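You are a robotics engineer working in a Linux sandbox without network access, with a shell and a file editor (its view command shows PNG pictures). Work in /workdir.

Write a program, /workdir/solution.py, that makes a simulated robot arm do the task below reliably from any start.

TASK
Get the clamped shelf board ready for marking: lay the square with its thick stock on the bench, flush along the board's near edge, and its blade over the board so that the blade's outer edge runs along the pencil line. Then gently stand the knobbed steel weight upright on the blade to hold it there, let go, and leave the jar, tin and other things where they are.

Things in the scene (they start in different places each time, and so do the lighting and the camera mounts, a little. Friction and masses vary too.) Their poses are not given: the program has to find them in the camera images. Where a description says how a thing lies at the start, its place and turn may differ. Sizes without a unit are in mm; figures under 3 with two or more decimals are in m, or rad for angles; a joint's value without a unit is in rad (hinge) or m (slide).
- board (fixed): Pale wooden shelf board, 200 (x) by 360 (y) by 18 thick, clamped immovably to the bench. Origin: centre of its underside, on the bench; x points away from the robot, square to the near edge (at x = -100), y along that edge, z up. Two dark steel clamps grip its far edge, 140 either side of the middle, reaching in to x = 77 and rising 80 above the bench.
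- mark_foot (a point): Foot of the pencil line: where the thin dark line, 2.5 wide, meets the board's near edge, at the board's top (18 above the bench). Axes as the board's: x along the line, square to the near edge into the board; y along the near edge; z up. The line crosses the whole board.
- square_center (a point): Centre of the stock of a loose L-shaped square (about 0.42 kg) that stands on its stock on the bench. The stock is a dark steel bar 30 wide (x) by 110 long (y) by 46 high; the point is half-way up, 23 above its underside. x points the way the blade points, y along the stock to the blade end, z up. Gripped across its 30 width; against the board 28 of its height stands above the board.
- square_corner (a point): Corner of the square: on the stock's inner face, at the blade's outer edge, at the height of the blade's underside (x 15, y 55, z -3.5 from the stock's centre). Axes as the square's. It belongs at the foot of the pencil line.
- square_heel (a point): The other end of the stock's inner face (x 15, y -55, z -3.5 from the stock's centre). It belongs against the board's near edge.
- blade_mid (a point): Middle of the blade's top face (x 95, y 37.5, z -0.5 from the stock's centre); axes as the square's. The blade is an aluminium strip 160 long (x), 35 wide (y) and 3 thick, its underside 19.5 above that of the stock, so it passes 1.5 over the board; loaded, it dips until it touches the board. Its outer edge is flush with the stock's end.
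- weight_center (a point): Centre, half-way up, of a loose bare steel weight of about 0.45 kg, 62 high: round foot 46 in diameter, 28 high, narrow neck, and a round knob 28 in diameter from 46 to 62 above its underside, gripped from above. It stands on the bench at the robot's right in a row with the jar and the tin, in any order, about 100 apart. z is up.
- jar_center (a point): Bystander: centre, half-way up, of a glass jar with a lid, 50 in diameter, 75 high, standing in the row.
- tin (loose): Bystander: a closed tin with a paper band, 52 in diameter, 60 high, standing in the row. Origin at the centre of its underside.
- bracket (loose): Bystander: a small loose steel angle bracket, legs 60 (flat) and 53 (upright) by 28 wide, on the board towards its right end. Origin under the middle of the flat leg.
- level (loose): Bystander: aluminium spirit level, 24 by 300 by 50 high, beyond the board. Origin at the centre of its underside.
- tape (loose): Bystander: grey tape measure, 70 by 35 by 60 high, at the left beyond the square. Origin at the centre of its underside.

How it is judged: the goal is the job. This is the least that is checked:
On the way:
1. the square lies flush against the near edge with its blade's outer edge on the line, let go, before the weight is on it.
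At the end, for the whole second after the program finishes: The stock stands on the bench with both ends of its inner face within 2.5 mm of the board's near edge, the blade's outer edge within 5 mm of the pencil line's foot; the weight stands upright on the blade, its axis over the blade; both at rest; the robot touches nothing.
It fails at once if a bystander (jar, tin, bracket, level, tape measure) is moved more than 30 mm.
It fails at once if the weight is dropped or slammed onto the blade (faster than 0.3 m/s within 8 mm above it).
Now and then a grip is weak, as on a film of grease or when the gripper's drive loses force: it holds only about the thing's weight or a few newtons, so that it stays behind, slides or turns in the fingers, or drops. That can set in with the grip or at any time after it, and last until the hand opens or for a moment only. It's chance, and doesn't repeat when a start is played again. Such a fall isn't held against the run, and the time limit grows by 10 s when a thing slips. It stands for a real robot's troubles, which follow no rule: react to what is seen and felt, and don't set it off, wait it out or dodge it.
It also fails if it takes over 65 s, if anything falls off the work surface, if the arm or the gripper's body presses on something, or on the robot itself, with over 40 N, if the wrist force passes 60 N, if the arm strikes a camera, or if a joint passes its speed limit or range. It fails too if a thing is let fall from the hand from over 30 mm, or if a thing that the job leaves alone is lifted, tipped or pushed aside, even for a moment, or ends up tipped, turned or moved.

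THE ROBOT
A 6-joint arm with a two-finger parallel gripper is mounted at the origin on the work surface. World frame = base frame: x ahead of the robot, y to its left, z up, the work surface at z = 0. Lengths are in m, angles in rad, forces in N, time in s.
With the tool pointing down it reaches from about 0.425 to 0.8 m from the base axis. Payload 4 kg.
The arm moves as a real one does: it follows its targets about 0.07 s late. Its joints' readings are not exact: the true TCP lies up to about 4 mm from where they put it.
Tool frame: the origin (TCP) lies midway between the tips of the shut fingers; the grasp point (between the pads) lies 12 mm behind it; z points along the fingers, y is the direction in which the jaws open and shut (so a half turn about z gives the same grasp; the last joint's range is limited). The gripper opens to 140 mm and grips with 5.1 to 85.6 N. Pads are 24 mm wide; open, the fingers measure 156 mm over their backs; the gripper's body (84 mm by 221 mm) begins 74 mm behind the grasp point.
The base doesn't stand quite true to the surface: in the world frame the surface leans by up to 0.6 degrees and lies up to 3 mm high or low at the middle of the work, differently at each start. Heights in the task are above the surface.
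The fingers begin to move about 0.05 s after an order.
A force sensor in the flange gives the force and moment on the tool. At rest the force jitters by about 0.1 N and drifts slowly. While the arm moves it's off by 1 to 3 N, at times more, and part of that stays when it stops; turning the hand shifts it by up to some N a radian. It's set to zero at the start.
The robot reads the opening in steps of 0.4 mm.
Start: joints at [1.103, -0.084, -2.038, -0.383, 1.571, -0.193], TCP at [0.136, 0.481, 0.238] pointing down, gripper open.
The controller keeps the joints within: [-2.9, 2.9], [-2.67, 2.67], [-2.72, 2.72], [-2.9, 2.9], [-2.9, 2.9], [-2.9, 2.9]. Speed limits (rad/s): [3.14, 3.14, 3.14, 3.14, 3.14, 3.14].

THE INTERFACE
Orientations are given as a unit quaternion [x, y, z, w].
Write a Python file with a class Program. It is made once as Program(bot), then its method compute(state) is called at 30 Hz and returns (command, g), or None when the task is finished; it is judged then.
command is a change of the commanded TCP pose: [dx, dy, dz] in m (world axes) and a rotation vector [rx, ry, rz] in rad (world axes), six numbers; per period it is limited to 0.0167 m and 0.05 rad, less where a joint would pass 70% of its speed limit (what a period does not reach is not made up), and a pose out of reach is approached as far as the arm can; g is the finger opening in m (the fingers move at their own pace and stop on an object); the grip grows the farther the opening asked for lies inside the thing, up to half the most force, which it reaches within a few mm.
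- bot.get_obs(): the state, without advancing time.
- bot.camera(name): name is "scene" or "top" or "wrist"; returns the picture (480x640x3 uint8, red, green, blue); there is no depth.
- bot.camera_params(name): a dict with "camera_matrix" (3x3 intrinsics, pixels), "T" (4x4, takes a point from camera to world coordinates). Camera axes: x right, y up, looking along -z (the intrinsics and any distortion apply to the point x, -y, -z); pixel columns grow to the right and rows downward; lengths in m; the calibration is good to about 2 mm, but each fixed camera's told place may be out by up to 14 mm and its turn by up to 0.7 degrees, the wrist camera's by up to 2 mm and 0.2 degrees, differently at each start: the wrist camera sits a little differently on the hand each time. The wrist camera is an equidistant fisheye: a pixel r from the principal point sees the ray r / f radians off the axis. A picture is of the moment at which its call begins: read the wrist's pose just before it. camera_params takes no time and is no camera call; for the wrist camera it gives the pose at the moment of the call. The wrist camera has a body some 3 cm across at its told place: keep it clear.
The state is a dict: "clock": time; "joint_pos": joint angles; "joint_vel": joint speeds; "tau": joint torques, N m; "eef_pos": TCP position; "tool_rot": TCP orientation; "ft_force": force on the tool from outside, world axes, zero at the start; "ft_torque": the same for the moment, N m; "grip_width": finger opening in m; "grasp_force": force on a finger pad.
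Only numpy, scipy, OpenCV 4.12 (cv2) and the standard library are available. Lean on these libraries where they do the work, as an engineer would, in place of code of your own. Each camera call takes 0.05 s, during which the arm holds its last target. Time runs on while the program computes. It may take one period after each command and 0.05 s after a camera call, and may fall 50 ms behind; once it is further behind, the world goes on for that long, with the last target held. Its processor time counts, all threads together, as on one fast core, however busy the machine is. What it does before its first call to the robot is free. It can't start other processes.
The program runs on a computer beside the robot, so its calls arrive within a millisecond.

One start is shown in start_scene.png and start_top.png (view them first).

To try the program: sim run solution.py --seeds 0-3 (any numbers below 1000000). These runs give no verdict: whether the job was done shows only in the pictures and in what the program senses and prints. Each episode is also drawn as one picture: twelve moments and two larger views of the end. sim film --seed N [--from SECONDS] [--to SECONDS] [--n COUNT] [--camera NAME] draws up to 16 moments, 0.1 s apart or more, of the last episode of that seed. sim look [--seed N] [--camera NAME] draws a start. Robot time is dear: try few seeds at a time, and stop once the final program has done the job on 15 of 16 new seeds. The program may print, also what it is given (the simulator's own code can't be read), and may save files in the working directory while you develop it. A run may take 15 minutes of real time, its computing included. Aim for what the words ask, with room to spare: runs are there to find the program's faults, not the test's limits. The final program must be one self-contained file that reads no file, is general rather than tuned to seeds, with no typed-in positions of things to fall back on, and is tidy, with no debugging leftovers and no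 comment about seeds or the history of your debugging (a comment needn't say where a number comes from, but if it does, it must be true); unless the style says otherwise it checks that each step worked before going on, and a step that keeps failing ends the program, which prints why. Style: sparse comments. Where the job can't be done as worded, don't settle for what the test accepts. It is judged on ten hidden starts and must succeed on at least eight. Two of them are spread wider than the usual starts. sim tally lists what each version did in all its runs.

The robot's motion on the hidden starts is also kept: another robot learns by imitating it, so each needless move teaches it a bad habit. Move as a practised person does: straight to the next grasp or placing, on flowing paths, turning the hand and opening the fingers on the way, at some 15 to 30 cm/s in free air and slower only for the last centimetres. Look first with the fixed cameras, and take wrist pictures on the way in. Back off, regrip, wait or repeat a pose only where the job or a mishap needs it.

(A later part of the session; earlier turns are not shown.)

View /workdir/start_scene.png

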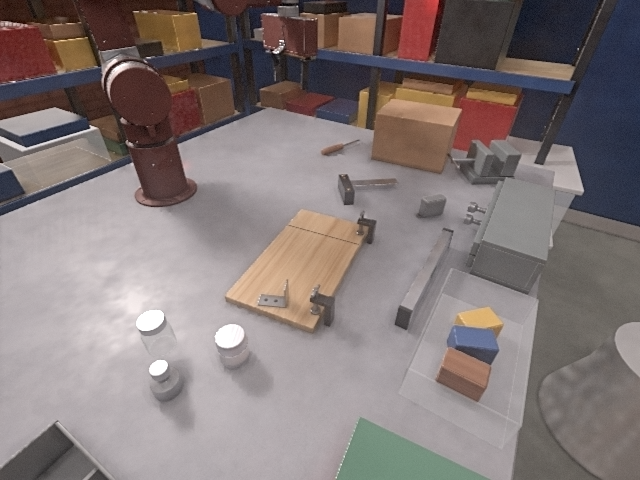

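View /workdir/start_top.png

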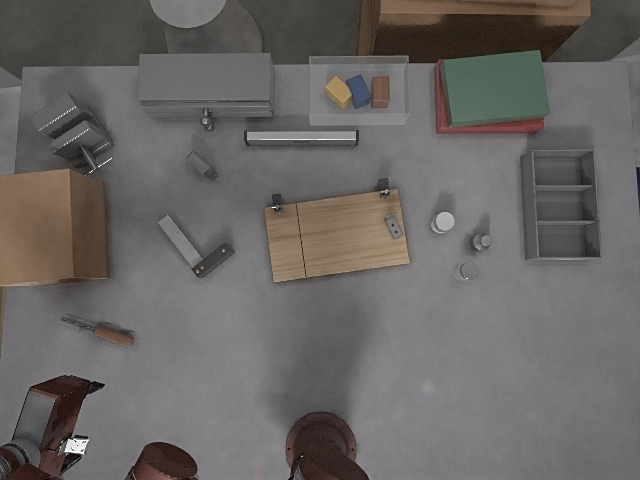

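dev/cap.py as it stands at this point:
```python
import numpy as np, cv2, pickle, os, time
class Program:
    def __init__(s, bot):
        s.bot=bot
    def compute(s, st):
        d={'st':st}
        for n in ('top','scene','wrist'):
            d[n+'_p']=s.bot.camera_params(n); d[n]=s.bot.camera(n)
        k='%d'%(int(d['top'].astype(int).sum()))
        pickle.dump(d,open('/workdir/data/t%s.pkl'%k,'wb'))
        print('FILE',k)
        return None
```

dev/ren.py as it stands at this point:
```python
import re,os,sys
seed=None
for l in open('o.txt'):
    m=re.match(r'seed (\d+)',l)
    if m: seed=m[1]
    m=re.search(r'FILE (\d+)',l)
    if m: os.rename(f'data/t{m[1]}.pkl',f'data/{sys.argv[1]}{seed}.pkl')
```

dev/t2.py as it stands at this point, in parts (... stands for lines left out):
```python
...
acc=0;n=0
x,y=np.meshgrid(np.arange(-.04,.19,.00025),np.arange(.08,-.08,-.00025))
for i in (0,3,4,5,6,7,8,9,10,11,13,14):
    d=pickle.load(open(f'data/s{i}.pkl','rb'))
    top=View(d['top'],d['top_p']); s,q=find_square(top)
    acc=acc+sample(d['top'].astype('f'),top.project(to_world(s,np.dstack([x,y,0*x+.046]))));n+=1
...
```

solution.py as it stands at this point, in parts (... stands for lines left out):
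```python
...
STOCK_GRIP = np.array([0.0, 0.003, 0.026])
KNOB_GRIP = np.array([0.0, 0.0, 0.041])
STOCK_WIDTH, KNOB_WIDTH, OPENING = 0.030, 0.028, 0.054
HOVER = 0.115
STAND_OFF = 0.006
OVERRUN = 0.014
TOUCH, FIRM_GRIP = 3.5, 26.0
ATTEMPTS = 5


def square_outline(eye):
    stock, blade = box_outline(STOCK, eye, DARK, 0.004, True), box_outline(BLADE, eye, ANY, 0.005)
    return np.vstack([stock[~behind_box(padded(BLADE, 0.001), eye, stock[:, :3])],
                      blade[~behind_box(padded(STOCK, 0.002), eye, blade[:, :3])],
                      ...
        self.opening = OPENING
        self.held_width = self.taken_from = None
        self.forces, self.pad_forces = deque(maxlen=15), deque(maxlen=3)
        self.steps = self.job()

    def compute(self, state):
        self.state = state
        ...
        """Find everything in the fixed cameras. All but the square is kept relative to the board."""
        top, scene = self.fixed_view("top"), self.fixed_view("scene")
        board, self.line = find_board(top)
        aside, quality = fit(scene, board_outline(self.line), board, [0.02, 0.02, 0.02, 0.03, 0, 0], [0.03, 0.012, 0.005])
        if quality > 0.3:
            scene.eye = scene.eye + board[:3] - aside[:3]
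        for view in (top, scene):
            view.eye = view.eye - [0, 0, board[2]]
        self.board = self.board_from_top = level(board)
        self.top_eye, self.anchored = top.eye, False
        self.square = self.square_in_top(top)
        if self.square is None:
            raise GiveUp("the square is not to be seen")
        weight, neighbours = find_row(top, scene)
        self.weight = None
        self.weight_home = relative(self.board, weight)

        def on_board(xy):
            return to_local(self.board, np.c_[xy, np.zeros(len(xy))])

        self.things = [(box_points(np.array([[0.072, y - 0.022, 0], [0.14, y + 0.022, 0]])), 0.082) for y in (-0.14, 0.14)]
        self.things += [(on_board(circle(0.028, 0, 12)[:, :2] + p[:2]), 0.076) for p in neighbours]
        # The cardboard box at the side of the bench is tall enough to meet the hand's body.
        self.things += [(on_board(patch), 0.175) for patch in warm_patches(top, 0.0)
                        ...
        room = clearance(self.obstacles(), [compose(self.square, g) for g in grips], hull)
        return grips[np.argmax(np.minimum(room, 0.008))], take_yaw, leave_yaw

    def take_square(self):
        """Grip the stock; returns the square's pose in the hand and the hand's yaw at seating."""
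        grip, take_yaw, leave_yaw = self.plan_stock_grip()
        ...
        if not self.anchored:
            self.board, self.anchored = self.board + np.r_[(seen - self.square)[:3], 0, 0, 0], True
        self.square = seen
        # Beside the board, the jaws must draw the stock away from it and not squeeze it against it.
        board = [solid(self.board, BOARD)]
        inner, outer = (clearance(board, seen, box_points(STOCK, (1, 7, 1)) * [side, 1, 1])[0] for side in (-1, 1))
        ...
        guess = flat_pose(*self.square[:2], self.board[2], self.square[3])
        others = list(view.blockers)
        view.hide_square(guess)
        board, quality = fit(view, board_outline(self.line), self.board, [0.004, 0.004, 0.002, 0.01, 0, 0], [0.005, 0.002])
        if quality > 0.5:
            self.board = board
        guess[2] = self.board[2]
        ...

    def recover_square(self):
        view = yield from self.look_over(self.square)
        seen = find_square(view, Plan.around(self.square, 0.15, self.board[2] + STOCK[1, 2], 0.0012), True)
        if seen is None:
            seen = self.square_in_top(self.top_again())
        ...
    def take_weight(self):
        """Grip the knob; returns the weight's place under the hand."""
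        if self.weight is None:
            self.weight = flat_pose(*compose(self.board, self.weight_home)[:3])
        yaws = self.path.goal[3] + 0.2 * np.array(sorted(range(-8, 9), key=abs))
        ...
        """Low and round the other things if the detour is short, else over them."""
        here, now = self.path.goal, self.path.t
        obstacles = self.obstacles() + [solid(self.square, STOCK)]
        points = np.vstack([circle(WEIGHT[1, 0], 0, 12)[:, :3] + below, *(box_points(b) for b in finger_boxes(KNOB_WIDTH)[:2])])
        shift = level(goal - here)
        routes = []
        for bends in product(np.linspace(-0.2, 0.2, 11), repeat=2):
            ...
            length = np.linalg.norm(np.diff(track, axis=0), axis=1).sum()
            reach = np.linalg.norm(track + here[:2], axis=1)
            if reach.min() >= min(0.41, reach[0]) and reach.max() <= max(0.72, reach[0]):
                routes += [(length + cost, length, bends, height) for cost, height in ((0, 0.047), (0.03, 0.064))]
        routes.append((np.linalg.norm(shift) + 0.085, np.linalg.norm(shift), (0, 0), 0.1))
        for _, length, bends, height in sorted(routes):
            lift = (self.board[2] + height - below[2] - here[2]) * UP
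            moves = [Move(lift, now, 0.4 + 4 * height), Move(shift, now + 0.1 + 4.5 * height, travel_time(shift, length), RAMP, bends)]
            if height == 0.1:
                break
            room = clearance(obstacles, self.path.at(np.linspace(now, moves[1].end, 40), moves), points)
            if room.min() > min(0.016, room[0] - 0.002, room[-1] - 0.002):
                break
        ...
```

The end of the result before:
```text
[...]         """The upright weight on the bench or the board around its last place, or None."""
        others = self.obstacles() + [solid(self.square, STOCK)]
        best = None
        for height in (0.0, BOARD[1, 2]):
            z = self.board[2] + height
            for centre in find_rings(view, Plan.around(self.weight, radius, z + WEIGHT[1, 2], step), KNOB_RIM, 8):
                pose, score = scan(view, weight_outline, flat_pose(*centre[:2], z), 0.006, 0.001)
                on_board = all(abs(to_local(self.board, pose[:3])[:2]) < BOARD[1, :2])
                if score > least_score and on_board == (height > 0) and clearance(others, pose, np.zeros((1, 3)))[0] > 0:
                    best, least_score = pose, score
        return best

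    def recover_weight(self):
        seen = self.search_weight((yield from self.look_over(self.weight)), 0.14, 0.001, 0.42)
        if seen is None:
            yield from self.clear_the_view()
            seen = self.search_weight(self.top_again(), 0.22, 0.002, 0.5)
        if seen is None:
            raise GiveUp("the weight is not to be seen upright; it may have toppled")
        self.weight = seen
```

```bash
cd /workdir; python3 - <<'E'
s=open('solution.py').read()
def rep(a,b,n=1):
    global s
    assert s.count(a)==n,(s.count(a),a)
    s=s.replace(a,b)
def between(a,b,new):
    global s
    i=s.index(a); j=s.index(b,i) if b else len(s); s=s[:i]+new+s[j:]
between("    def take_square","        # Beside the board",'''    def sight_square(self, view):
        """The square near its last known place: by its rivets or, if one is hidden, by its outline."""
        plan = Plan.around(self.square, 0.085, self.square[2] + STOCK[1, 2], 0.001)
        seen = find_square(view, plan, may_tilt=self.anchored)
        if seen is None:
            guess, _ = scan(view, square_outline, self.square, 0.035, 0.0015)
            seen, quality = fit(view, square_outline, guess, [0.005, 0.005, 0.004, 0.05, 0, 0], [0.005, 0.002])
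            if quality < 0.55:
                raise Mishap("the square is not under the hand")
        return seen

    def take_square(self):
        """Grip the stock; returns the square's pose in the hand and the hand's yaw at seating."""
        grip, take_yaw, leave_yaw = self.plan_stock_grip()
        seen = self.sight_square((yield from self.approach(near_yaw(compose(self.square, grip), take_yaw))))
        if not self.anchored:
            # The top camera errs about alike for the square and for the board.
            self.board, self.anchored = self.board + np.r_[(seen - self.square)[:3], 0, 0, 0], True
        self.square = seen
''')
rep("0.0012), True)","0.0012), may_tilt=True)")
rep("DARK, 0.004, True)","DARK, 0.004, top_rim=True)")
rep('''        self.steps = self.job()
''','''        self.board = self.line = self.square = self.weight = self.weight_home = self.things = None
        self.board_from_top = self.top_eye = None
        self.anchored = False
        self.steps = self.job()
''')
rep("self.top_eye, self.anchored = top.eye, False","self.top_eye = top.eye")
rep("        self.weight = None\n        self.weight_home","        self.weight_home")
rep('''        points = np.vstack([circle(WEIGHT[1, 0], 0, 12)[:, :3] + below, *(box_points(b) for b in finger_boxes(KNOB_WIDTH)[:2])])
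''','''        foot = circle(WEIGHT[1, 0], 0, 12)[:, :3] + below
        points = np.vstack([foot, *map(box_points, finger_boxes(KNOB_WIDTH)[:2])])
''')
rep('''            moves = [Move(lift, now, 0.4 + 4 * height), Move(shift, now + 0.1 + 4.5 * height, travel_time(shift, length), RAMP, bends)]
            if height == 0.1:
''','''            moves = [Move(lift, now, 0.4 + 4 * height),
                     Move(shift, now + 0.1 + 4.5 * height, travel_time(shift, length), RAMP, bends)]
            if height == OVER_ALL:
''')
rep("(0, 0), 0.1))","(0, 0), OVER_ALL))")
rep("((0, 0.047), (0.03, 0.064))","((0, OVER_BLADE), (0.03, OVER_STOCK))")
rep("HOVER = 0.115\n","HOVER = 0.115\nOVER_BLADE, OVER_STOCK, OVER_ALL = 0.047, 0.064, 0.100\n")
rep('''                routes += [(length + cost, length, bends, height) for cost, height in ((0, OVER_BLADE), (0.03, OVER_STOCK))]
''','''                routes += [(length, length, bends, OVER_BLADE), (length + 0.03, length, bends, OVER_STOCK)]
''')
rep('''        board, quality = fit(view, board_outline(self.line), self.board, [0.004, 0.004, 0.002, 0.01, 0, 0], [0.005, 0.002])
''','''        spread = [0.004, 0.004, 0.002, 0.01, 0, 0]
        board, quality = fit(view, board_outline(self.line), self.board, spread, [0.005, 0.002])
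''')
rep('''        aside, quality = fit(scene, board_outline(self.line), board, [0.02, 0.02, 0.02, 0.03, 0, 0], [0.03, 0.012, 0.005])
''','''        spread = [0.02, 0.02, 0.02, 0.03, 0, 0]
        aside, quality = fit(scene, board_outline(self.line), board, spread, [0.03, 0.012, 0.005])
''')
rep('''        self.things = [(box_points(np.array([[0.072, y - 0.022, 0], [0.14, y + 0.022, 0]])), 0.082) for y in (-0.14, 0.14)]
''','''        self.things = [(box_points(CLAMP) + [0, y, 0], CLAMP[1, 2]) for y in (-0.14, 0.14)]
''')
rep("STOCK = ","CLAMP = np.array([[0.072, -0.022, 0.0], [0.140, 0.022, 0.082]])\nSTOCK = ") if s.count("STOCK = ")==1 else rep("\nSTOCK = ","\nCLAMP = np.array([[0.072, -0.022, 0.0], [0.140, 0.022, 0.082]])\nSTOCK = ")
rep('''        found = []
        for centre''','''        found = []
        for centre''',0)
open('solution.py','w').write(s)
E
awk 'length>120{print FILENAME": "FNR}' solution.py
sim run dev/cap.py --seeds 100-139 > o.txt; python3 dev/ren.py s
cat > dev/t9.py <<'E'
import sys,pickle,glob,time,warnings; sys.path[:0]=['.','dev']
warnings.simplefilter('error')
import solution as S
from solution import *
np.set_printoptions(precision=3,suppress=True,linewidth=200)
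class Bot:
    def __init__(s,d): s.d=d
    def camera(s,n): return s.d[n]
    def camera_params(s,n): return s.d[n+'_p']
ims=[]; of=S.fit; Q=[]
def ff(v,o,*a):
    r=of(v,o,*a); Q.append(round(r[1],2)); return r
S.fit=ff
for i in list(range(16))+list(range(100,140)):
    d=pickle.load(open(f'data/s{i}.pkl','rb')); p=Program(Bot(d)); Q.clear()
    p.path=Path(flat_pose(*START_TCP,1.295))
    try: p.survey()
    except GiveUp as e: print(i,'FAIL',e,Q); continue
    g,ty,ly=p.plan_stock_grip(); h=near_yaw(compose(p.square,g),ty); p.path=Path(h); ih=inverse(g)
    hull=box_points(HAND_BODY,(4,9,3)); r0=clearance(p.obstacles(),h,hull)[0]
    goal=near_yaw(compose(p.seat(.006),g),ly); m=p.plan_square_carry(ih,goal)
    pts=np.vstack([to_world(ih,np.vstack([box_points(STOCK,(2,4,1)),box_points(BLADE,(12,2,1))])),hull])
    p.path.moves+=m; arr=p.path.end; p.path.t=arr-.42; p.lower(p.path.goal[2]-goal[2])
    T=p.path.at(np.linspace(0,arr+.5,150)); r1=clearance(p.obstacles(),T,pts).min(); sq=p.square
    p.square=p.seat(); w=compose(p.board,p.weight_home); p.path=Path(flat_pose(*(w[:3]+KNOB_GRIP),ly))
    mw=p.plan_weight_carry(-KNOB_GRIP,flat_pose(*(to_world(p.square,BLADE_MIDDLE)+KNOB_GRIP),ly))
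    TW=p.path.at(np.linspace(0,mw[1].end,80),mw); r2=clearance(p.obstacles()+[solid(p.square,STOCK)],TW,circle(.023,0)[:,:3]-KNOB_GRIP).min()
    print(i,Q,len(p.things),'th%.0f side%d lean'%(sq[3]*57.3,np.sign(g[3])),g[4:],'lift %.0f delay %.1f clr %.0f %.0f %.0f rmin %.3f wl %.0f l %.3f'%(m[0].delta[2]*1e3,m[2].start-m[1].start,r0*1e3,r1*1e3,r2*1e3,np.hypot(*T[:,:2].T).min(),mw[0].delta[2]*1e3,p.line))
    if i>=100:
        v=View(d['top'],d['top_p']); v.eye=p.top_eye; im=cv2.resize(d['top'][...,::-1],None,fx=1.0,fy=1.0).copy()
        def pl(P,c,cl=False): cv2.polylines(im,[np.round(v.project(P)*8).astype(np.int32)],cl,c,1,cv2.LINE_AA,3)
        for pts,top in p.things: pl(to_world(p.board,pts[ConvexHull(pts[:,:2]).vertices]*[1,1,0]+[0,0,.03]),(0,0,255),True)
        pl(TW[:,:3],(0,255,255)); pl(to_world(w,circle(.014,.062)[:,:3]),(0,255,0),True); pl(to_world(sq,[[0,-.055,.04],[0,.0375,.04],[.175,.0375,.02]]),(0,255,0)); pl(to_world(p.board,[[-.12,p.line,.018],[-.08,p.line,.018]]),(255,0,0))
        ims.append(im[130:350,120:540])
ims+=[ims[0]*0]*(40-len(ims))
cv2.imwrite('a.png',np.vstack([np.hstack(ims[i:i+5]) for i in range(0,40,5)]))
E
python3 dev/t9.py
```

View /workdir/a.png

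```text
solution.py: 1073
0 [0.93, 0.64, 0.87] 6 th-16 side1 lean [0. 0.] lift 55 delay 0.0 clr 121 18 19 rmin 0.414 wl 47 l 0.099
1 [0.88, 0.78, 0.81] 6 th-155 side1 lean [0. 0.] lift 55 delay 0.0 clr 119 26 21 rmin 0.423 wl 47 l 0.035
2 [0.95, 0.56, 0.84] 6 th-65 side1 lean [0. 0.] lift 55 delay 0.0 clr 15 15 24 rmin 0.474 wl 100 l 0.075
3 [0.89, 0.84, 0.72] 6 th115 side-1 lean [0. 0.] lift 55 delay 0.0 clr 104 28 21 rmin 0.514 wl 47 l 0.037
4 [0.94, 0.86, 0.9] 6 th-83 side1 lean [0. 0.] lift 55 delay 0.0 clr 71 27 18 rmin 0.469 wl 100 l 0.029
5 [0.94, 0.81, 0.86] 6 th-165 side1 lean [0. 0.] lift 55 delay 0.0 clr 163 57 18 rmin 0.496 wl 64 l 0.030
6 [0.91, 0.59, 0.7] 6 th-59 side1 lean [0. 0.] lift 80 delay 0.0 clr 63 17 24 rmin 0.464 wl 100 l 0.063
7 [0.95, 0.64, 0.86] 6 th-124 side1 lean [0.45 0.  ] lift 80 delay 0.0 clr 14 14 18 rmin 0.457 wl 100 l 0.094
8 [0.94, 0.85, 0.85] 6 th3 side1 lean [0. 0.] lift 55 delay 0.0 clr 107 23 18 rmin 0.462 wl 64 l 0.031
9 [0.92, 0.78, 0.76] 6 th82 side1 lean [0. 0.] lift 80 delay 0.0 clr 70 15 17 rmin 0.496 wl 47 l 0.099
10 [0.94, 0.57, 0.94] 6 th75 side1 lean [0. 0.] lift 55 delay 0.0 clr 108 20 17 rmin 0.423 wl 64 l -0.002
11 [0.96, 0.87, 0.77] 6 th-139 side1 lean [0. 0.] lift 55 delay 0.0 clr 96 18 21 rmin 0.448 wl 47 l 0.101
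12 [0.97, 0.77, 0.89] 6 th-12 side1 lean [0. 0.] lift 55 delay 0.0 clr 145 29 24 rmin 0.495 wl 100 l 0.010
13 [0.95, 0.79, 0.77] 6 th33 side1 lean [0. 0.] lift 55 delay 0.0 clr 187 18 22 rmin 0.475 wl 47 l 0.103
14 [0.88, 0.57, 0.81] 6 th-76 side1 lean [0. 0.] lift 80 delay 0.0 clr 52 17 17 rmin 0.429 wl 47 l 0.052
15 [0.95, 0.6, 0.63] 6 th-169 side1 lean [0. 0.] lift 55 delay 0.0 clr 54 46 17 rmin 0.475 wl 64 l -0.001
100 [0.9, 0.83, 0.77] 6 th69 side1 lean [0. 0.] lift 55 delay 0.0 clr 99 19 51 rmin 0.437 wl 47 l 0.058
101 [0.87, 0.77, 0.81] 6 th-72 side1 lean [0. 0.] lift 55 delay 0.0 clr 116 17 18 rmin 0.415 wl 100 l 0.100
102 [0.94, 0.61, 0.92] 6 th71 side1 lean [0. 0.] lift 55 delay 0.0 clr 75 12 21 rmin 0.521 wl 47 l 0.040
103 [0.96, 0.77, 0.85] 6 th-28 side1 lean [0. 0.] lift 80 delay 0.0 clr 108 18 18 rmin 0.409 wl 64 l -0.006
104 [0.95, 0.9, 0.73] 6 th-18 side1 lean [0. 0.] lift 55 delay 0.0 clr 118 23 18 rmin 0.491 wl 47 l 0.078
105 [0.94, 0.8, 0.77] 6 th-12 side1 lean [0. 0.] lift 55 delay 0.0 clr 193 39 18 rmin 0.482 wl 64 l 0.007
106 [0.9, 0.61, 0.88] 6 th66 side1 lean [0. 0.] lift 80 delay 0.0 clr 99 18 27 rmin 0.433 wl 100 l -0.002
107 [0.93, 0.96, 0.72] 6 th-43 side1 lean [0. 0.] lift 55 delay 0.0 clr 125 28 18 rmin 0.443 wl 64 l -0.009
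108 [0.95, 0.79, 0.77] 6 th-120 side1 lean [0. 0.] lift 55 delay 0.0 clr 64 29 18 rmin 0.446 wl 64 l -0.010
109 [0.95, 0.72, 0.74] 6 th-33 side1 lean [0. 0.] lift 55 delay 0.0 clr 64 25 18 rmin 0.519 wl 64 l 0.006
110 [0.91, 0.45, 0.87] 6 th55 side1 lean [0. 0.] lift 55 delay 0.0 clr 113 19 20 rmin 0.395 wl 47 l 0.094
111 [0.93, 0.54, 0.81] 6 th-49 side1 lean [0. 0.] lift 80 delay 0.0 clr 44 18 24 rmin 0.432 wl 100 l -0.005
112 [0.95, 0.69, 0.86] 6 th53 side1 lean [0. 0.] lift 80 delay 0.0 clr 126 18 27 rmin 0.451 wl 100 l 0.045
113 [0.94, 0.49, 0.84] 6 th-68 side1 lean [-0.45  0.  ] lift 80 delay 0.0 clr 13 13 27 rmin 0.443 wl 100 l 0.110
114 [0.89, 0.82, 0.81] 6 th31 side1 lean [0. 0.] lift 55 delay 0.0 clr 120 26 22 rmin 0.418 wl 47 l 0.064
115 [0.92, 0.79, 0.83] 6 th83 side1 lean [0. 0.] lift 55 delay 0.0 clr 116 12 16 rmin 0.463 wl 64 l -0.004
116 [0.9, 0.88, 0.83] 6 th66 side1 lean [0. 0.] lift 55 delay 0.0 clr 129 24 19 rmin 0.477 wl 47 l 0.058
117 [0.92, 0.68, 0.79] 6 th-145 side1 lean [0.15 0.  ] lift 80 delay 0.0 clr 11 11 18 rmin 0.397 wl 100 l 0.019
118 [0.88, 0.63, 0.78] 6 th-58 side1 lean [0. 0.] lift 55 delay 0.0 clr 125 46 24 rmin 0.514 wl 100 l -0.015
119 [0.95, 0.8, 0.83] 6 th12 side1 lean [0. 0.] lift 55 delay 0.0 clr 142 37 18 rmin 0.459 wl 64 l -0.017
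120 [0.84, 0.87, 0.79] 6 th127 side-1 lean [0. 0.] lift 55 delay 0.0 clr 85 25 16 rmin 0.518 wl 47 l 0.054
121 [0.9, 0.78, 0.81] 6 th48 side1 lean [0. 0.] lift 55 delay 0.0 clr 198 22 49 rmin 0.465 wl 47 l 0.083
122 [0.96, 0.71, 0.8] 6 th28 side1 lean [0. 0.] lift 55 delay 0.0 clr 148 25 17 rmin 0.456 wl 47 l 0.046
123 [0.94, 0.68, 0.79] 6 th-139 side1 lean [0. 0.] lift 55 delay 0.0 clr 82 15 21 rmin 0.412 wl 47 l 0.085
124 [0.95, 0.68, 0.9] 6 th79 side1 lean [0. 0.] lift 55 delay 0.0 clr 127 18 21 rmin 0.546 wl 47 l 0.102
125 [0.88, 0.39, 0.74] 6 th-107 side1 lean [0. 0.] lift 55 delay 0.0 clr 21 21 23 rmin 0.463 wl 47 l 0.081
126 [0.91, 0.82, 0.63] 6 th47 side1 lean [0. 0.] lift 80 delay 0.0 clr 89 18 -18 rmin 0.432 wl 64 l -0.006
127 [0.9, 0.79, 0.75] 6 th-66 side1 lean [-0.3   0.14] lift 80 delay 0.0 clr 8 8 18 rmin 0.510 wl 64 l 0.056
128 [0.93, 0.63, 0.82] 6 th-11 side1 lean [0. 0.] lift 80 delay 0.0 clr 89 18 16 rmin 0.449 wl 47 l 0.056
129 [0.92, 0.86, 0.79] 6 th173 side-1 lean [0. 0.] lift 55 delay 0.0 clr 135 19 -22 rmin 0.491 wl 47 l 0.083
130 [0.89, 0.54, 0.8] 6 th63 side1 lean [0. 0.] lift 55 delay 0.0 clr 185 18 24 rmin 0.407 wl 100 l 0.039
131 [0.95, 0.64, 0.81] 6 th-120 side1 lean [0. 0.] lift 55 delay 0.0 clr 113 14 22 rmin 0.507 wl 47 l 0.108
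132 [0.92, 0.82, 0.82] 6 th-103 side1 lean [0.45 0.14] lift 55 delay 0.0 clr 1 1 21 rmin 0.512 wl 47 l 0.060
133 [0.97, 0.74, 0.77] 6 th-33 side1 lean [0. 0.] lift 55 delay 0.0 clr 182 43 17 rmin 0.467 wl 64 l 0.011
134 [0.87, 0.72, 0.73] 6 th-129 side1 lean [0. 0.] lift 55 delay 0.0 clr 65 33 16 rmin 0.441 wl 47 l 0.084
135 [0.93, 0.8, 0.84] 6 th97 side-1 lean [0. 0.] lift 55 delay 0.0 clr 110 26 18 rmin 0.413 wl 64 l 0.004
136 [0.93, 0.6, 0.79] 6 th-157 side1 lean [0. 0.] lift 55 delay 0.0 clr 162 46 22 rmin 0.472 wl 100 l 0.046
137 [0.95, 0.82, 0.66] 6 th156 side-1 lean [0. 0.] lift 55 delay 0.0 clr 87 28 18 rmin 0.457 wl 64 l 0.042
138 [0.92, 0.78, 0.72] 6 th120 side-1 lean [0. 0.] lift 55 delay 0.0 clr 73 19 18 rmin 0.450 wl 64 l 0.057
139 [0.91, 0.76, 0.82] 6 th-44 side1 lean [0. 0.] lift 55 delay 0.0 clr 58 41 18 rmin 0.467 wl 64 l -0.008
Exception ignored in: <_io.FileIO name='data/s0.pkl' mode='rb' closefd=True>
Traceback (most recent call last):
  File "/workdir/dev/t9.py", line 15, in <module>
    d=pickle.load(open(f'data/s{i}.pkl','rb')); p=Program(Bot(d)); Q.clear()
ResourceWarning: unclosed file <_io.BufferedReader name='data/s0.pkl'>
Exception ignored in: <_io.FileIO name='data/s1.pkl' mode='rb' closefd=True>
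Traceback (most recent call last):
  File "/workdir/dev/t9.py", line 15, in <module>
    d=pickle.load(open(f'data/s{i}.pkl','rb')); p=Program(Bot(d)); Q.clear()
ResourceWarning: unclosed file <_io.BufferedReader name='data/s1.pkl'>
Exception ignored in: <_io.FileIO name='data/s2.pkl' mode='rb' closefd=True>
Traceback (most recent call last):
  File "/workdir/dev/t9.py", line 15, in <module>
    d=pickle.load(open(f'data/s{i}.pkl','rb')); p=Program(Bot(d)); Q.clear()
ResourceWarning: unclosed file <_io.BufferedReader name='data/s2.pkl'>
Exception ignored in: <_io.FileIO name='data/s3.pkl' mode='rb' closefd=True>
Traceback (most recent call last):
  File "/workdir/dev/t9.py", line 15, in <module>
    d=pickle.load(open(f'data/s{i}.pkl','rb')); p=Program(Bot(d)); Q.clear()
ResourceWarning: unclosed file <_io.BufferedReader name='data/s3.pkl'>
Exception ignored in: <_io.FileIO name='data/s4.pkl' mode='rb' closefd=True>
Traceback (most recent call last):
  File "/workdir/dev/t9.py", line 15, in <module>
    d=pickle.load(open(f'data/s{i}.pkl','rb')); p=Program(Bot(d)); Q.clear()
ResourceWarning: unclosed file <_io.BufferedReader name='data/s4.pkl'>
Exception ignored in: <_io.FileIO name='data/s5.pkl' mode='rb' closefd=True>
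Traceback (most recent call last):
  File "/workdir/dev/t9.py", line 15, in <module>
    d=pickle.load(open(f'data/s{i}.pkl','rb')); p=Program(Bot(d)); Q.clear()
ResourceWarning: unclosed file <_io.BufferedReader name='data/s5.pkl'>
Exception ignored in: <_io.FileIO name='data/s6.pkl' mode='rb' closefd=True>
Traceback (most recent call last):
  File "/workdir/dev/t9.py", line 15, in <module>
    d=pickle.load(open(f'data/s{i}.pkl','rb')); p=Program(Bot(d)); Q.clear()
ResourceWarning: unclosed file <_io.BufferedReader name='data/s6.pkl'>
Exception ignored in: <_io.FileIO name='data/s7.pkl' mode='rb' closefd=True>
Traceback (most recent call last):
  File "/workdir/dev/t9.py", line 15, in <module>
    d=pickle.load(open(f'data/s{i}.pkl','rb')); p=Program(Bot(d)); Q.clear()
ResourceWarning: unclosed file <_io.BufferedReader name='data/s7.pkl'>
Exception ignored in: <_io.FileIO name='data/s8.pkl' mode='rb' closefd=True>
Traceback (most recent call last):
  File "/workdir/dev/t9.py", line 15, in <module>
    d=pickle.load(open(f'data/s{i}.pkl','rb')); p=Program(Bot(d)); Q.clear()
ResourceWarning: unclosed file <_io.BufferedReader name='data/s8.pkl'>
Exception ignored in: <_io.FileIO name='data/s9.pkl' mode='rb' closefd=True>
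Traceback (most recent call last):
  File "/workdir/dev/t9.py", line 15, in <module>
    d=pickle.load(open(f'data/s{i}.pkl','rb')); p=Program(Bot(d)); Q.clear()
ResourceWarning: unclosed file <_io.BufferedReader name='data/s9.pkl'>
Exception ignored in: <_io.FileIO name='data/s10.pkl' mode='rb' closefd=True>
Traceback (most recent call last):
  File "/workdir/dev/t9.py", line 15, in <module>
    d=pickle.load(open(f'data/s{i}.pkl','rb')); p=Program(Bot(d)); Q.clear()
ResourceWarning: unclosed file <_io.BufferedReader name='data/s10.pkl'>
Exception ignored in: <_io.FileIO name='data/s11.pkl' mode='rb' closefd=True>
Traceback (most recent call last):
  File "/workdir/dev/t9.py", line 15, in <module>
    d=pickle.load(open(f'data/s{i}.pkl','rb')); p=Program(Bot(d)); Q.clear()
ResourceWarning: unclosed file <_io.BufferedReader name='data/s11.pkl'>
Exception ignored in: <_io.FileIO name='data/s12.pkl' mode='rb' closefd=True>
Traceback (most recent call last):
  File "/workdir/dev/t9.py", line 15, in <module>
    d=pickle.load(open(f'data/s{i}.pkl','rb')); p=Program(Bot(d)); Q.clear()
ResourceWarning: unclosed file <_io.BufferedReader name='data/s12.pkl'>
Exception ignored in: <_io.FileIO name='data/s13.pkl' mode='rb' closefd=True>
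Traceback (most recent call last):
  File "/workdir/dev/t9.py", line 15, in <module>
    d=pickle.load(open(f'data/s{i}.pkl','rb')); p=Program(Bot(d)); Q.clear()
ResourceWarning: unclosed file <_io.BufferedReader name='data/s13.pkl'>
Exception ignored in: <_io.FileIO name='data/s14.pkl' mode='rb' closefd=True>
Traceback (most recent call last):
  File "/workdir/dev/t9.py", line 15, in <module>
    d=pickle.load(open(f'data/s{i}.pkl','rb')); p=Program(Bot(d)); Q.clear()
ResourceWarning: unclosed file <_io.BufferedReader name='data/s14.pkl'>
Exception ignored in: <_io.FileIO name='data/s15.pkl' mode='rb' closefd=True>
Traceback (most recent call last):
  File "/workdir/dev/t9.py", line 15, in <module>
    d=pickle.load(open(f'data/s{i}.pkl','rb')); p=Program(Bot(d)); Q.clear()
ResourceWarning: unclosed file <_io.BufferedReader name='data/s15.pkl'>
Exception ignored in: <_io.FileIO name='data/s100.pkl' mode='rb' closefd=True>
Traceback (most recent call last):
  File "/workdir/dev/t9.py", line 15, in <module>
    d=pickle.load(open(f'data/s{i}.pkl','rb')); p=Program(Bot(d)); Q.clear()
ResourceWarning: unclosed file <_io.BufferedReader name='data/s100.pkl'>
Exception ignored in: <_io.FileIO name='data/s101.pkl' mode='rb' closefd=True>
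Traceback (most recent call last):
  File "/workdir/dev/t9.py", line 15, in <module>
    d=pickle.load(open(f'data/s{i}.pkl','rb')); p=Program(Bot(d)); Q.clear()
ResourceWarning: unclosed file <_io.BufferedReader name='data/s101.pkl'>
Exception ignored in: <_io.FileIO name='data/s102.pkl' mode='rb' closefd=True>
Traceback (most recent call last):
  File "/workdir/dev/t9.py", line 15, in <module>
    d=pickle.load(open(f'data/s{i}.pkl','rb')); p=Program(Bot(d)); Q.clear()
ResourceWarning: unclosed file <_io.BufferedReader name='data/s102.pkl'>
Exception ignored in: <_io.FileIO name='data/s103.pkl' mode='rb' closefd=True>
Traceback (most recent call last):
  File "/workdir/dev/t9.py", line 15, in <module>
    d=pickle.load(open(f'data/s{i}.pkl','rb')); p=Program(Bot(d)); Q.clear()
ResourceWarning: unclosed file <_io.BufferedReader name='data/s103.pkl'>
Exception ignored in: <_io.FileIO name='data/s104.pkl' mode='rb' closefd=True>
Traceback (most recent call last):
  File "/workdir/dev/t9.py", line 15, in <module>
    d=pickle.load(open(f'data/s{i}.pkl','rb')); p=Program(Bot(d)); Q.clear()
ResourceWarning: unclosed file <_io.BufferedReader name='data/s104.pkl'>
Exception ignored in: <_io.FileIO name='data/s105.pkl' mode='rb' closefd=True>
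Traceback (most recent call last):
  File "/workdir/dev/t9.py", line 15, in <module>
    d=pickle.load(open(f'data/s{i}.pkl','rb')); p=Program(Bot(d)); Q.clear()
ResourceWarning: unclosed file <_io.BufferedReader name='data/s105.pkl'>
Exception ignored in: <_io.FileIO name='data/s106.pkl' mode='rb' closefd=True>
Traceback (most recent call last):
  File "/workdir/dev/t9.py", line 15, in <module>
    d=pickle.load(open(f'data/s{i}.pkl','rb')); p=Program(Bot(d)); Q.clear()
ResourceWarning: unclosed file <_io.BufferedReader name='data/s106.pkl'>
Exception ignored in: <_io.FileIO name='data/s107.pkl' mode='rb' closefd=True>
Traceback (most recent call last):
  File "/workdir/dev/t9.py", line 15, in <module>
    d=pickle.load(open(f'data/s{i}.pkl','rb')); p=Program(Bot(d)); Q.clear()
ResourceWarning: unclosed file <_io.BufferedReader name='data/s107.pkl'>
Exception ignored in: <_io.FileIO name='data/s108.pkl' mode='rb' closefd=True>
Traceback (most recent call last):
  File "/workdir/dev/t9.py", line 15, in <module>
    d=pickle.load(open(f'data/s{i}.pkl','rb')); p=Program(Bot(d)); Q.clear()
ResourceWarning: unclosed file <_io.BufferedReader name='data/s108.pkl'>
Exception ignored in: <_io.FileIO name='data/s109.pkl' mode='rb' closefd=True>
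Traceback (most recent call last):
  File "/workdir/dev/t9.py", line 15, in <module>
    d=pickle.load(open(f'data/s{i}.pkl','rb')); p=Program(Bot(d)); Q.clear()
ResourceWarning: unclosed file <_io.BufferedReader name='data/s109.pkl'>
Exception ignored in: <_io.FileIO name='data/s110.pkl' mode='rb' closefd=True>
Traceback (most recent call last):
  File "/workdir/dev/t9.py", line 15, in <module>
    d=pickle.load(open(f'data/s{i}.pkl','rb')); p=Program(Bot(d)); Q.clear()
ResourceWarning: unclosed file <_io.BufferedReader name='data/s110.pkl'>
Exception ignored in: <_io.FileIO name='data/s111.pkl' mode='rb' closefd=True>
Traceback (most recent call last):
  File "/workdir/dev/t9.py", line 15, in <module>
    d=pickle.load(open(f'data/s{i}.pkl','rb')); p=Program(Bot(d)); Q.clear()
ResourceWarning: unclosed file <_io.BufferedReader name='data/s111.pkl'>
Exception ignored in: <_io.FileIO name='data/s112.pkl' mode='rb' closefd=True>
Traceback (most recent call last):
  File "/workdir/dev/t9.py", line 15, in <module>
    d=pickle.load(open(f'data/s{i}.pkl','rb')); p=Program(Bot(d)); Q.clear()
ResourceWarning: unclosed file <_io.BufferedReader name='data/s112.pkl'>
Exception ignored in: <_io.FileIO name='data/s113.pkl' mode='rb' closefd=True>
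Traceback (most recent call last):
  File "/workdir/dev/t9.py", line 15, in <module>
    d=pickle.load(open(f'data/s{i}.pkl','rb')); p=Program(Bot(d)); Q.clear()
ResourceWarning: unclosed file <_io.BufferedReader name='data/s113.pkl'>
Exception ignored in: <_io.FileIO name='data/s114.pkl' mode='rb' closefd=True>
Traceback (most recent call last):
  File "/workdir/dev/t9.py", line 15, in <module>
    d=pickle.load(open(f'data/s{i}.pkl','rb')); p=Program(Bot(d)); Q.clear()
ResourceWarning: unclosed file <_io.BufferedReader name='data/s114.pkl'>
Exception ignored in: <_io.FileIO name='data/s115.pkl' mode='rb' closefd=True>
Traceback (most recent call last):
  File "/workdir/dev/t9.py", line 15, in <module>
    d=pickle.load(open(f'data/s{i}.pkl','rb')); p=Program(Bot(d)); Q.clear()
ResourceWarning: unclosed file <_io.BufferedReader name='data/s115.pkl'>
Exception ignored in: <_io.FileIO name='data/s116.pkl' mode='rb' closefd=True>
Traceback (most recent call last):
  File "/workdir/dev/t9.py", line 15, in <module>
    d=pickle.load(open(f'data/s{i}.pkl','rb')); p=Program(Bot(d)); Q.clear()
ResourceWarning: unclosed file <_io.BufferedReader name='data/s116.pkl'>
Exception ignored in: <_io.FileIO name='data/s117.pkl' mode='rb' closefd=True>
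Traceback (most recent call last):
  File "/workdir/dev/t9.py", line 15, in <module>
    d=pickle.load(open(f'data/s{i}.pkl','rb')); p=Program(Bot(d)); Q.clear()
ResourceWarning: unclosed file <_io.BufferedReader name='data/s117.pkl'>
Exception ignored in: <_io.FileIO name='data/s118.pkl' mode='rb' closefd=True>
Traceback (most recent call last):
  File "/workdir/dev/t9.py", line 15, in <module>
    d=pickle.load(open(f'data/s{i}.pkl','rb')); p=Program(Bot(d)); Q.clear()
ResourceWarning: unclosed file <_io.BufferedReader name='data/s118.pkl'>
Exception ignored in: <_io.FileIO name='data/s119.pkl' mode='rb' closefd=True>
Traceback (most recent call last):
  File "/workdir/dev/t9.py", line 15, in <module>
    d=pickle.load(open(f'data/s{i}.pkl','rb')); p=Program(Bot(d)); Q.clear()
ResourceWarning: unclosed file <_io.BufferedReader name='data/s119.pkl'>
Exception ignored in: <_io.FileIO name='data/s120.pkl' mode='rb' closefd=True>
Traceback (most recent call last):
  File "/workdir/dev/t9.py", line 15, in <module>
    d=pickle.load(open(f'data/s{i}.pkl','rb')); p=Program(Bot(d)); Q.clear()
ResourceWarning: unclosed file <_io.BufferedReader name='data/s120.pkl'>
Exception ignored in: <_io.FileIO name='data/s121.pkl' mode='rb' closefd=True>
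Traceback (most recent call last):
  File "/workdir/dev/t9.py", line 15, in <module>
    d=pickle.load(open(f'data/s{i}.pkl','rb')); p=Program(Bot(d)); Q.clear()
ResourceWarning: unclosed file <_io.BufferedReader name='data/s121.pkl'>
Exception ignored in: <_io.FileIO name='data/s122.pkl' mode='rb' closefd=True>
Traceback (most recent call last):
  File "/workdir/dev/t9.py", line 15, in <module>
    d=pickle.load(open(f'data/s{i}.pkl','rb')); p=Program(Bot(d)); Q.clear()
ResourceWarning: unclosed file <_io.BufferedReader name='data/s122.pkl'>
Exception ignored in: <_io.FileIO name='data/s123.pkl' mode='rb' closefd=True>
Traceback (most recent call last):
  File "/workdir/dev/t9.py", line 15, in <module>
    d=pickle.load(open(f'data/s{i}.pkl','rb')); p=Program(Bot(d)); Q.clear()
ResourceWarning: unclosed file <_io.BufferedReader name='data/s123.pkl'>
Exception ignored in: <_io.FileIO name='data/s124.pkl' mode='rb' closefd=True>
Traceback (most recent call last):
  File "/workdir/dev/t9.py", line 15, in <module>
    d=pickle.load(open(f'data/s{i}.pkl','rb')); p=Program(Bot(d)); Q.clear()
ResourceWarning: unclosed file <_io.BufferedReader name='data/s124.pkl'>
Exception ignored in: <_io.FileIO name='data/s125.pkl' mode='rb' closefd=True>
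Traceback (most recent call last):
  File "/workdir/dev/t9.py", line 15, in <module>
    d=pickle.load(open(f'data/s{i}.pkl','rb')); p=Program(Bot(d)); Q.clear()
ResourceWarning: unclosed file <_io.BufferedReader name='data/s125.pkl'>
Exception ignored in: <_io.FileIO name='data/s126.pkl' mode='rb' closefd=True>
Traceback (most recent call last):
  File "/workdir/dev/t9.py", line 15, in <module>
    d=pickle.load(open(f'data/s{i}.pkl','rb')); p=Program(Bot(d)); Q.clear()
ResourceWarning: unclosed file <_io.BufferedReader name='data/s126.pkl'>
Exception ignored in: <_io.FileIO name='data/s127.pkl' mode='rb' closefd=True>
Traceback (most recent call last):
  File "/workdir/dev/t9.py", line 15, in <module>
    d=pickle.load(open(f'data/s{i}.pkl','rb')); p=Program(Bot(d)); Q.clear()
ResourceWarning: unclosed file <_io.BufferedReader name='data/s127.pkl'>
Exception ignored in: <_io.FileIO name='data/s128.pkl' mode='rb' closefd=True>
Traceback (most recent call last):
  File "/workdir/dev/t9.py", line 15, in <module>
    d=pickle.load(open(f'data/s{i}.pkl','rb')); p=Program(Bot(d)); Q.clear()
ResourceWarning: unclosed file <_io.BufferedReader name='data/s128.pkl'>
Exception ignored in: <_io.FileIO name='data/s129.pkl' mode='rb' closefd=True>
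Traceback (most recent call last):
  File "/workdir/dev/t9.py", line 15, in <module>
    d=pickle.load(open(f'data/s{i}.pkl','rb')); p=Program(Bot(d)); Q.clear()
ResourceWarning: unclosed file <_io.BufferedReader name='data/s129.pkl'>
Exception ignored in: <_io.FileIO name='data/s130.pkl' mode='rb' closefd=True>
Traceback (most recent call last):
  File "/workdir/dev/t9.py", line 15, in <module>
    d=pickle.load(open(f'data/s{i}.pkl','rb')); p=Program(Bot(d)); Q.clear()
ResourceWarning: unclosed file <_io.BufferedReader name='data/s130.pkl'>
Exception ignored in: <_io.FileIO name='data/s131.pkl' mode='rb' closefd=True>
Traceback (most recent call last):
  File "/workdir/dev/t9.py", line 15, in <module>
    d=pickle.load(open(f'data/s{i}.pkl','rb')); p=Program(Bot(d)); Q.clear()
ResourceWarning: unclosed file <_io.BufferedReader name='data/s131.pkl'>
Exception ignored in: <_io.FileIO name='data/s132.pkl' mode='rb' closefd=True>
Traceback (most recent call last):
  File "/workdir/dev/t9.py", line 15, in <module>
    d=pickle.load(open(f'data/s{i}.pkl','rb')); p=Program(Bot(d)); Q.clear()
ResourceWarning: unclosed file <_io.BufferedReader name='data/s132.pkl'>
Exception ignored in: <_io.FileIO name='data/s133.pkl' mode='rb' closefd=True>
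Traceback (most recent call last):
  File "/workdir/dev/t9.py", line 15, in <module>
    d=pickle.load(open(f'data/s{i}.pkl','rb')); p=Program(Bot(d)); Q.clear()
ResourceWarning: unclosed file <_io.BufferedReader name='data/s133.pkl'>
Exception ignored in: <_io.FileIO name='data/s134.pkl' mode='rb' closefd=True>
Traceback (most recent call last):
  File "/workdir/dev/t9.py", line 15, in <module>
    d=pickle.load(open(f'data/s{i}.pkl','rb')); p=Program(Bot(d)); Q.clear()
ResourceWarning: unclosed file <_io.BufferedReader name='data/s134.pkl'>
Exception ignored in: <_io.FileIO name='data/s135.pkl' mode='rb' closefd=True>
Traceback (most recent call last):
  File "/workdir/dev/t9.py", line 15, in <module>
    d=pickle.load(open(f'data/s{i}.pkl','rb')); p=Program(Bot(d)); Q.clear()
ResourceWarning: unclosed file <_io.BufferedReader name='data/s135.pkl'>
Exception ignored in: <_io.FileIO name='data/s136.pkl' mode='rb' closefd=True>
Traceback (most recent call last):
  File "/workdir/dev/t9.py", line 15, in <module>
    d=pickle.load(open(f'data/s{i}.pkl','rb')); p=Program(Bot(d)); Q.clear()
ResourceWarning: unclosed file <_io.BufferedReader name='data/s136.pkl'>
Exception ignored in: <_io.FileIO name='data/s137.pkl' mode='rb' closefd=True>
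Traceback (most recent call last):
  File "/workdir/dev/t9.py", line 15, in <module>
    d=pickle.load(open(f'data/s{i}.pkl','rb')); p=Program(Bot(d)); Q.clear()
ResourceWarning: unclosed file <_io.BufferedReader name='data/s137.pkl'>
Exception ignored in: <_io.FileIO name='data/s138.pkl' mode='rb' closefd=True>
Traceback (most recent call last):
  File "/workdir/dev/t9.py", line 15, in <module>
    d=pickle.load(open(f'data/s{i}.pkl','rb')); p=Program(Bot(d)); Q.clear()
ResourceWarning: unclosed file <_io.BufferedReader name='data/s138.pkl'>
Exception ignored in: <_io.FileIO name='data/s139.pkl' mode='rb' closefd=True>
Traceback (most recent call last):
  File "/workdir/dev/t9.py", line 15, in <module>
    d=pickle.load(open(f'data/s{i}.pkl','rb')); p=Program(Bot(d)); Q.clear()
ResourceWarning: unclosed file <_io.BufferedReader name='data/s139.pkl'>
```

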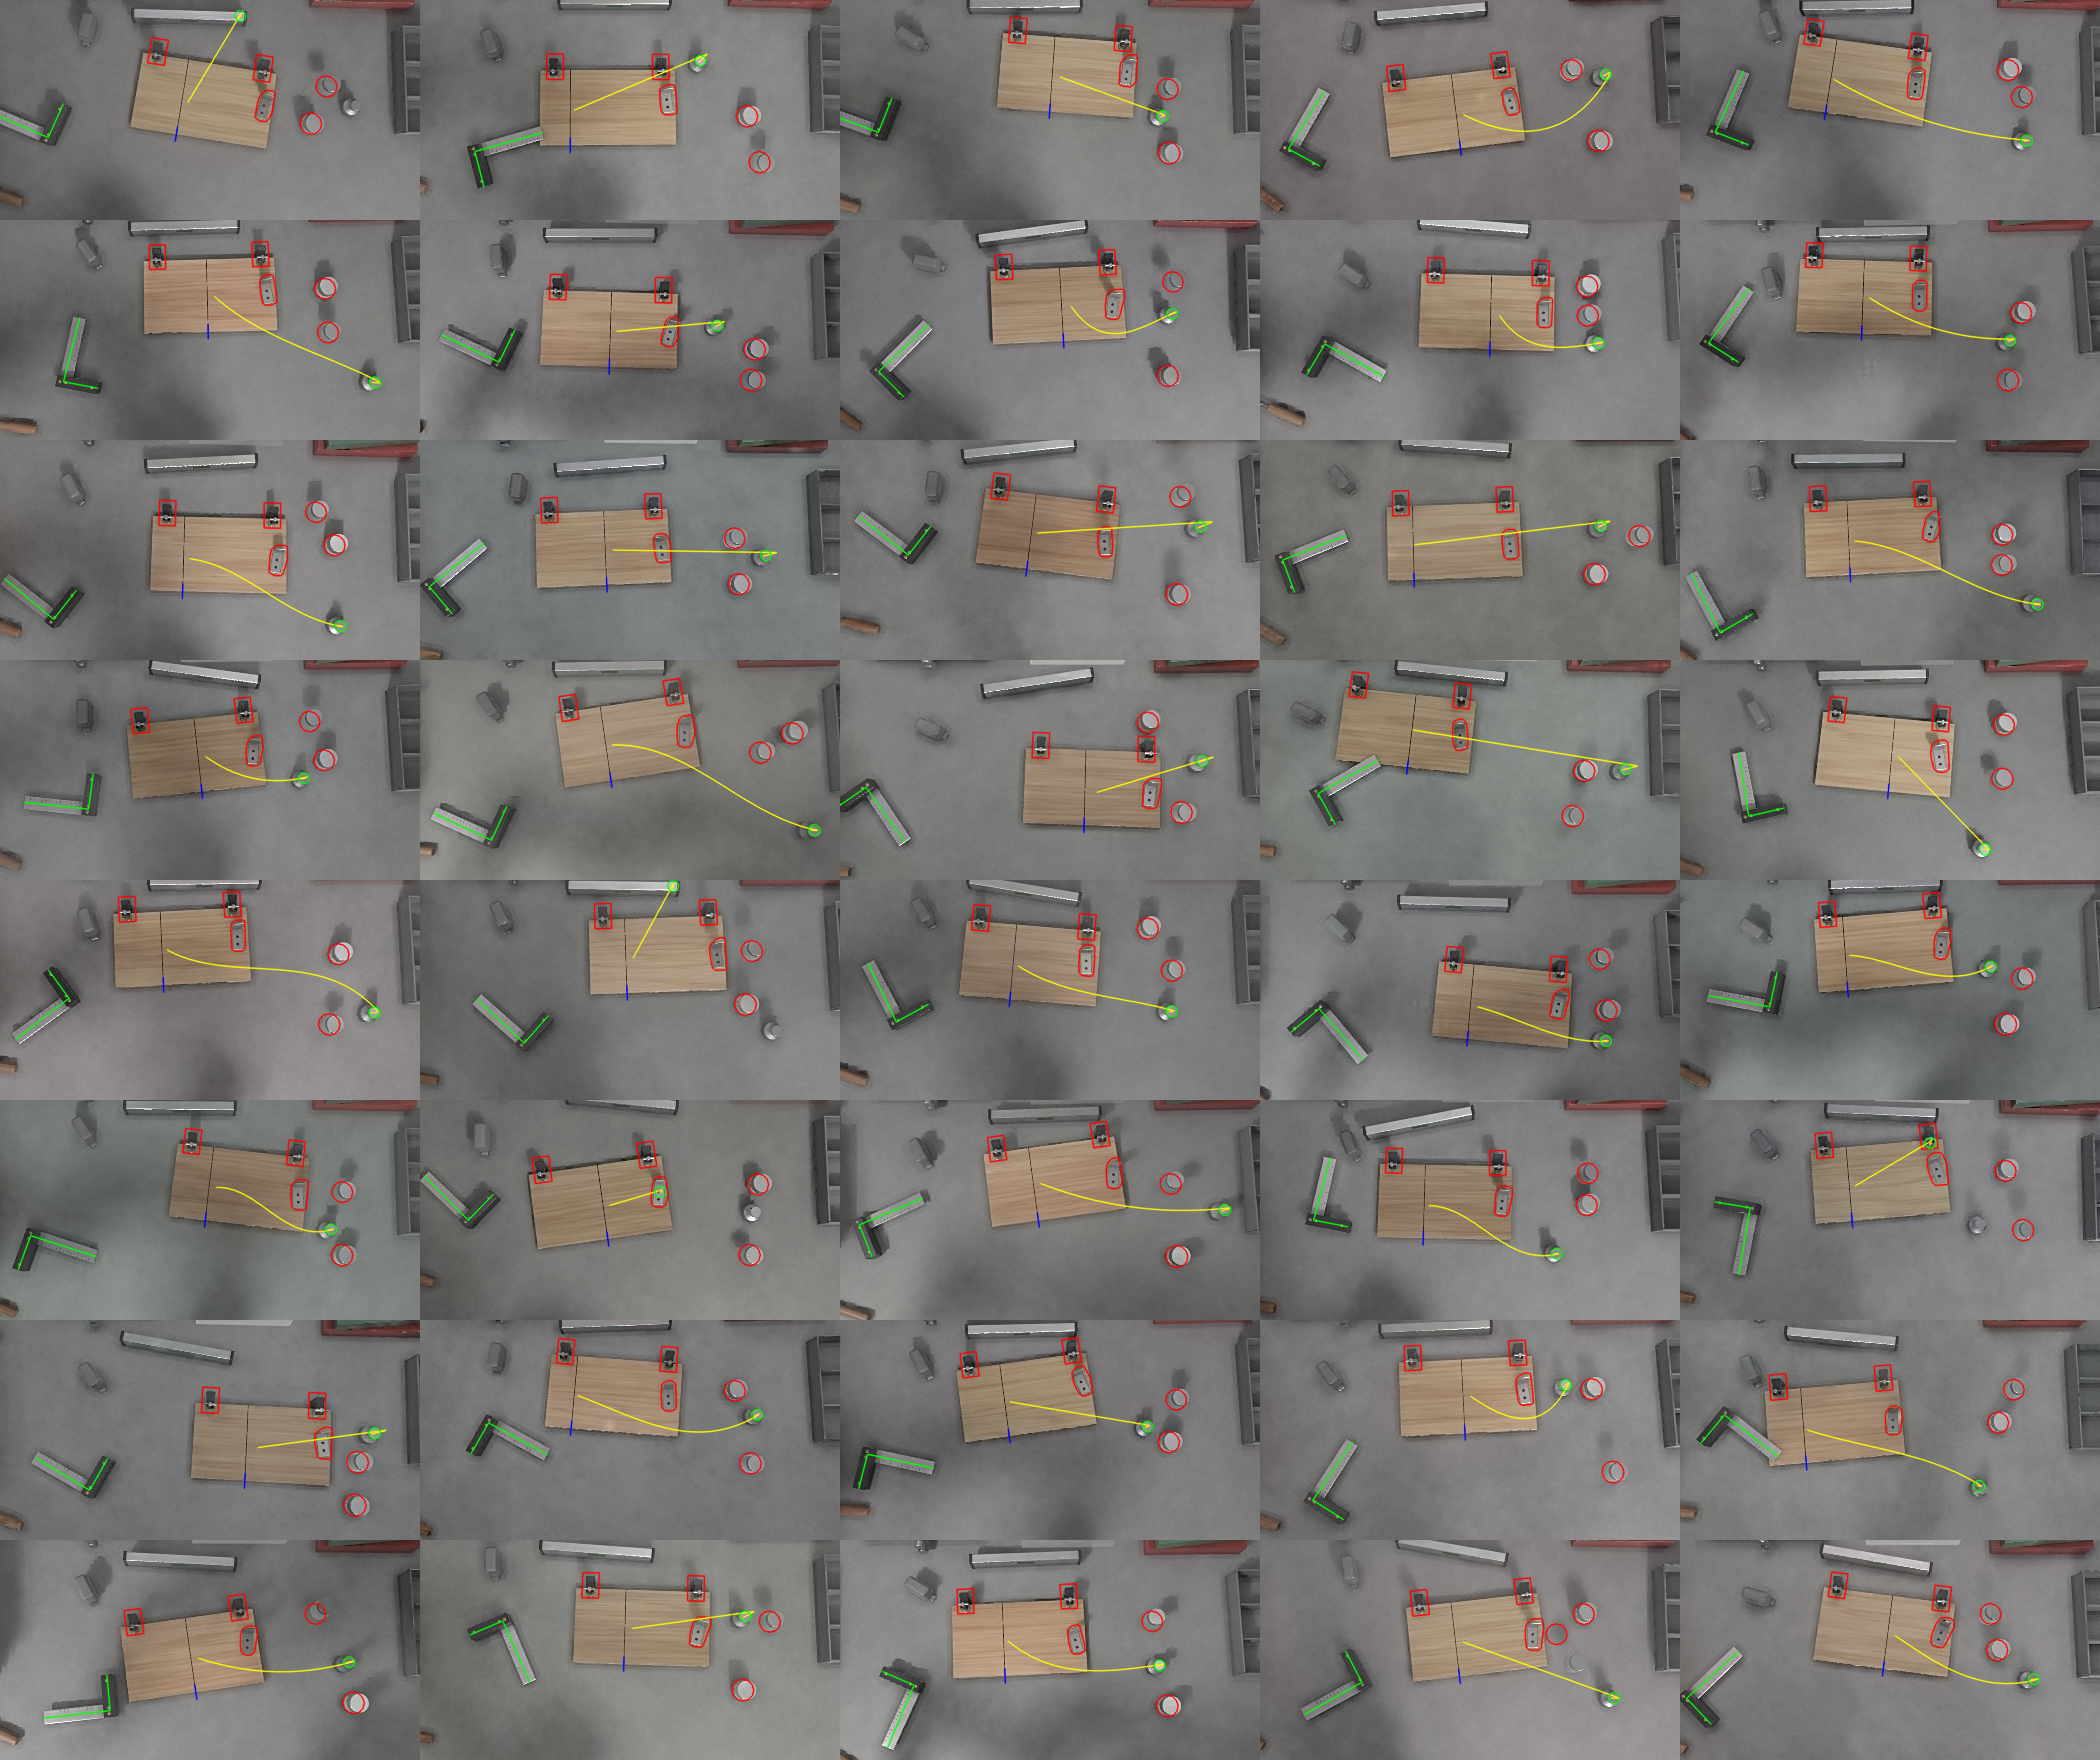

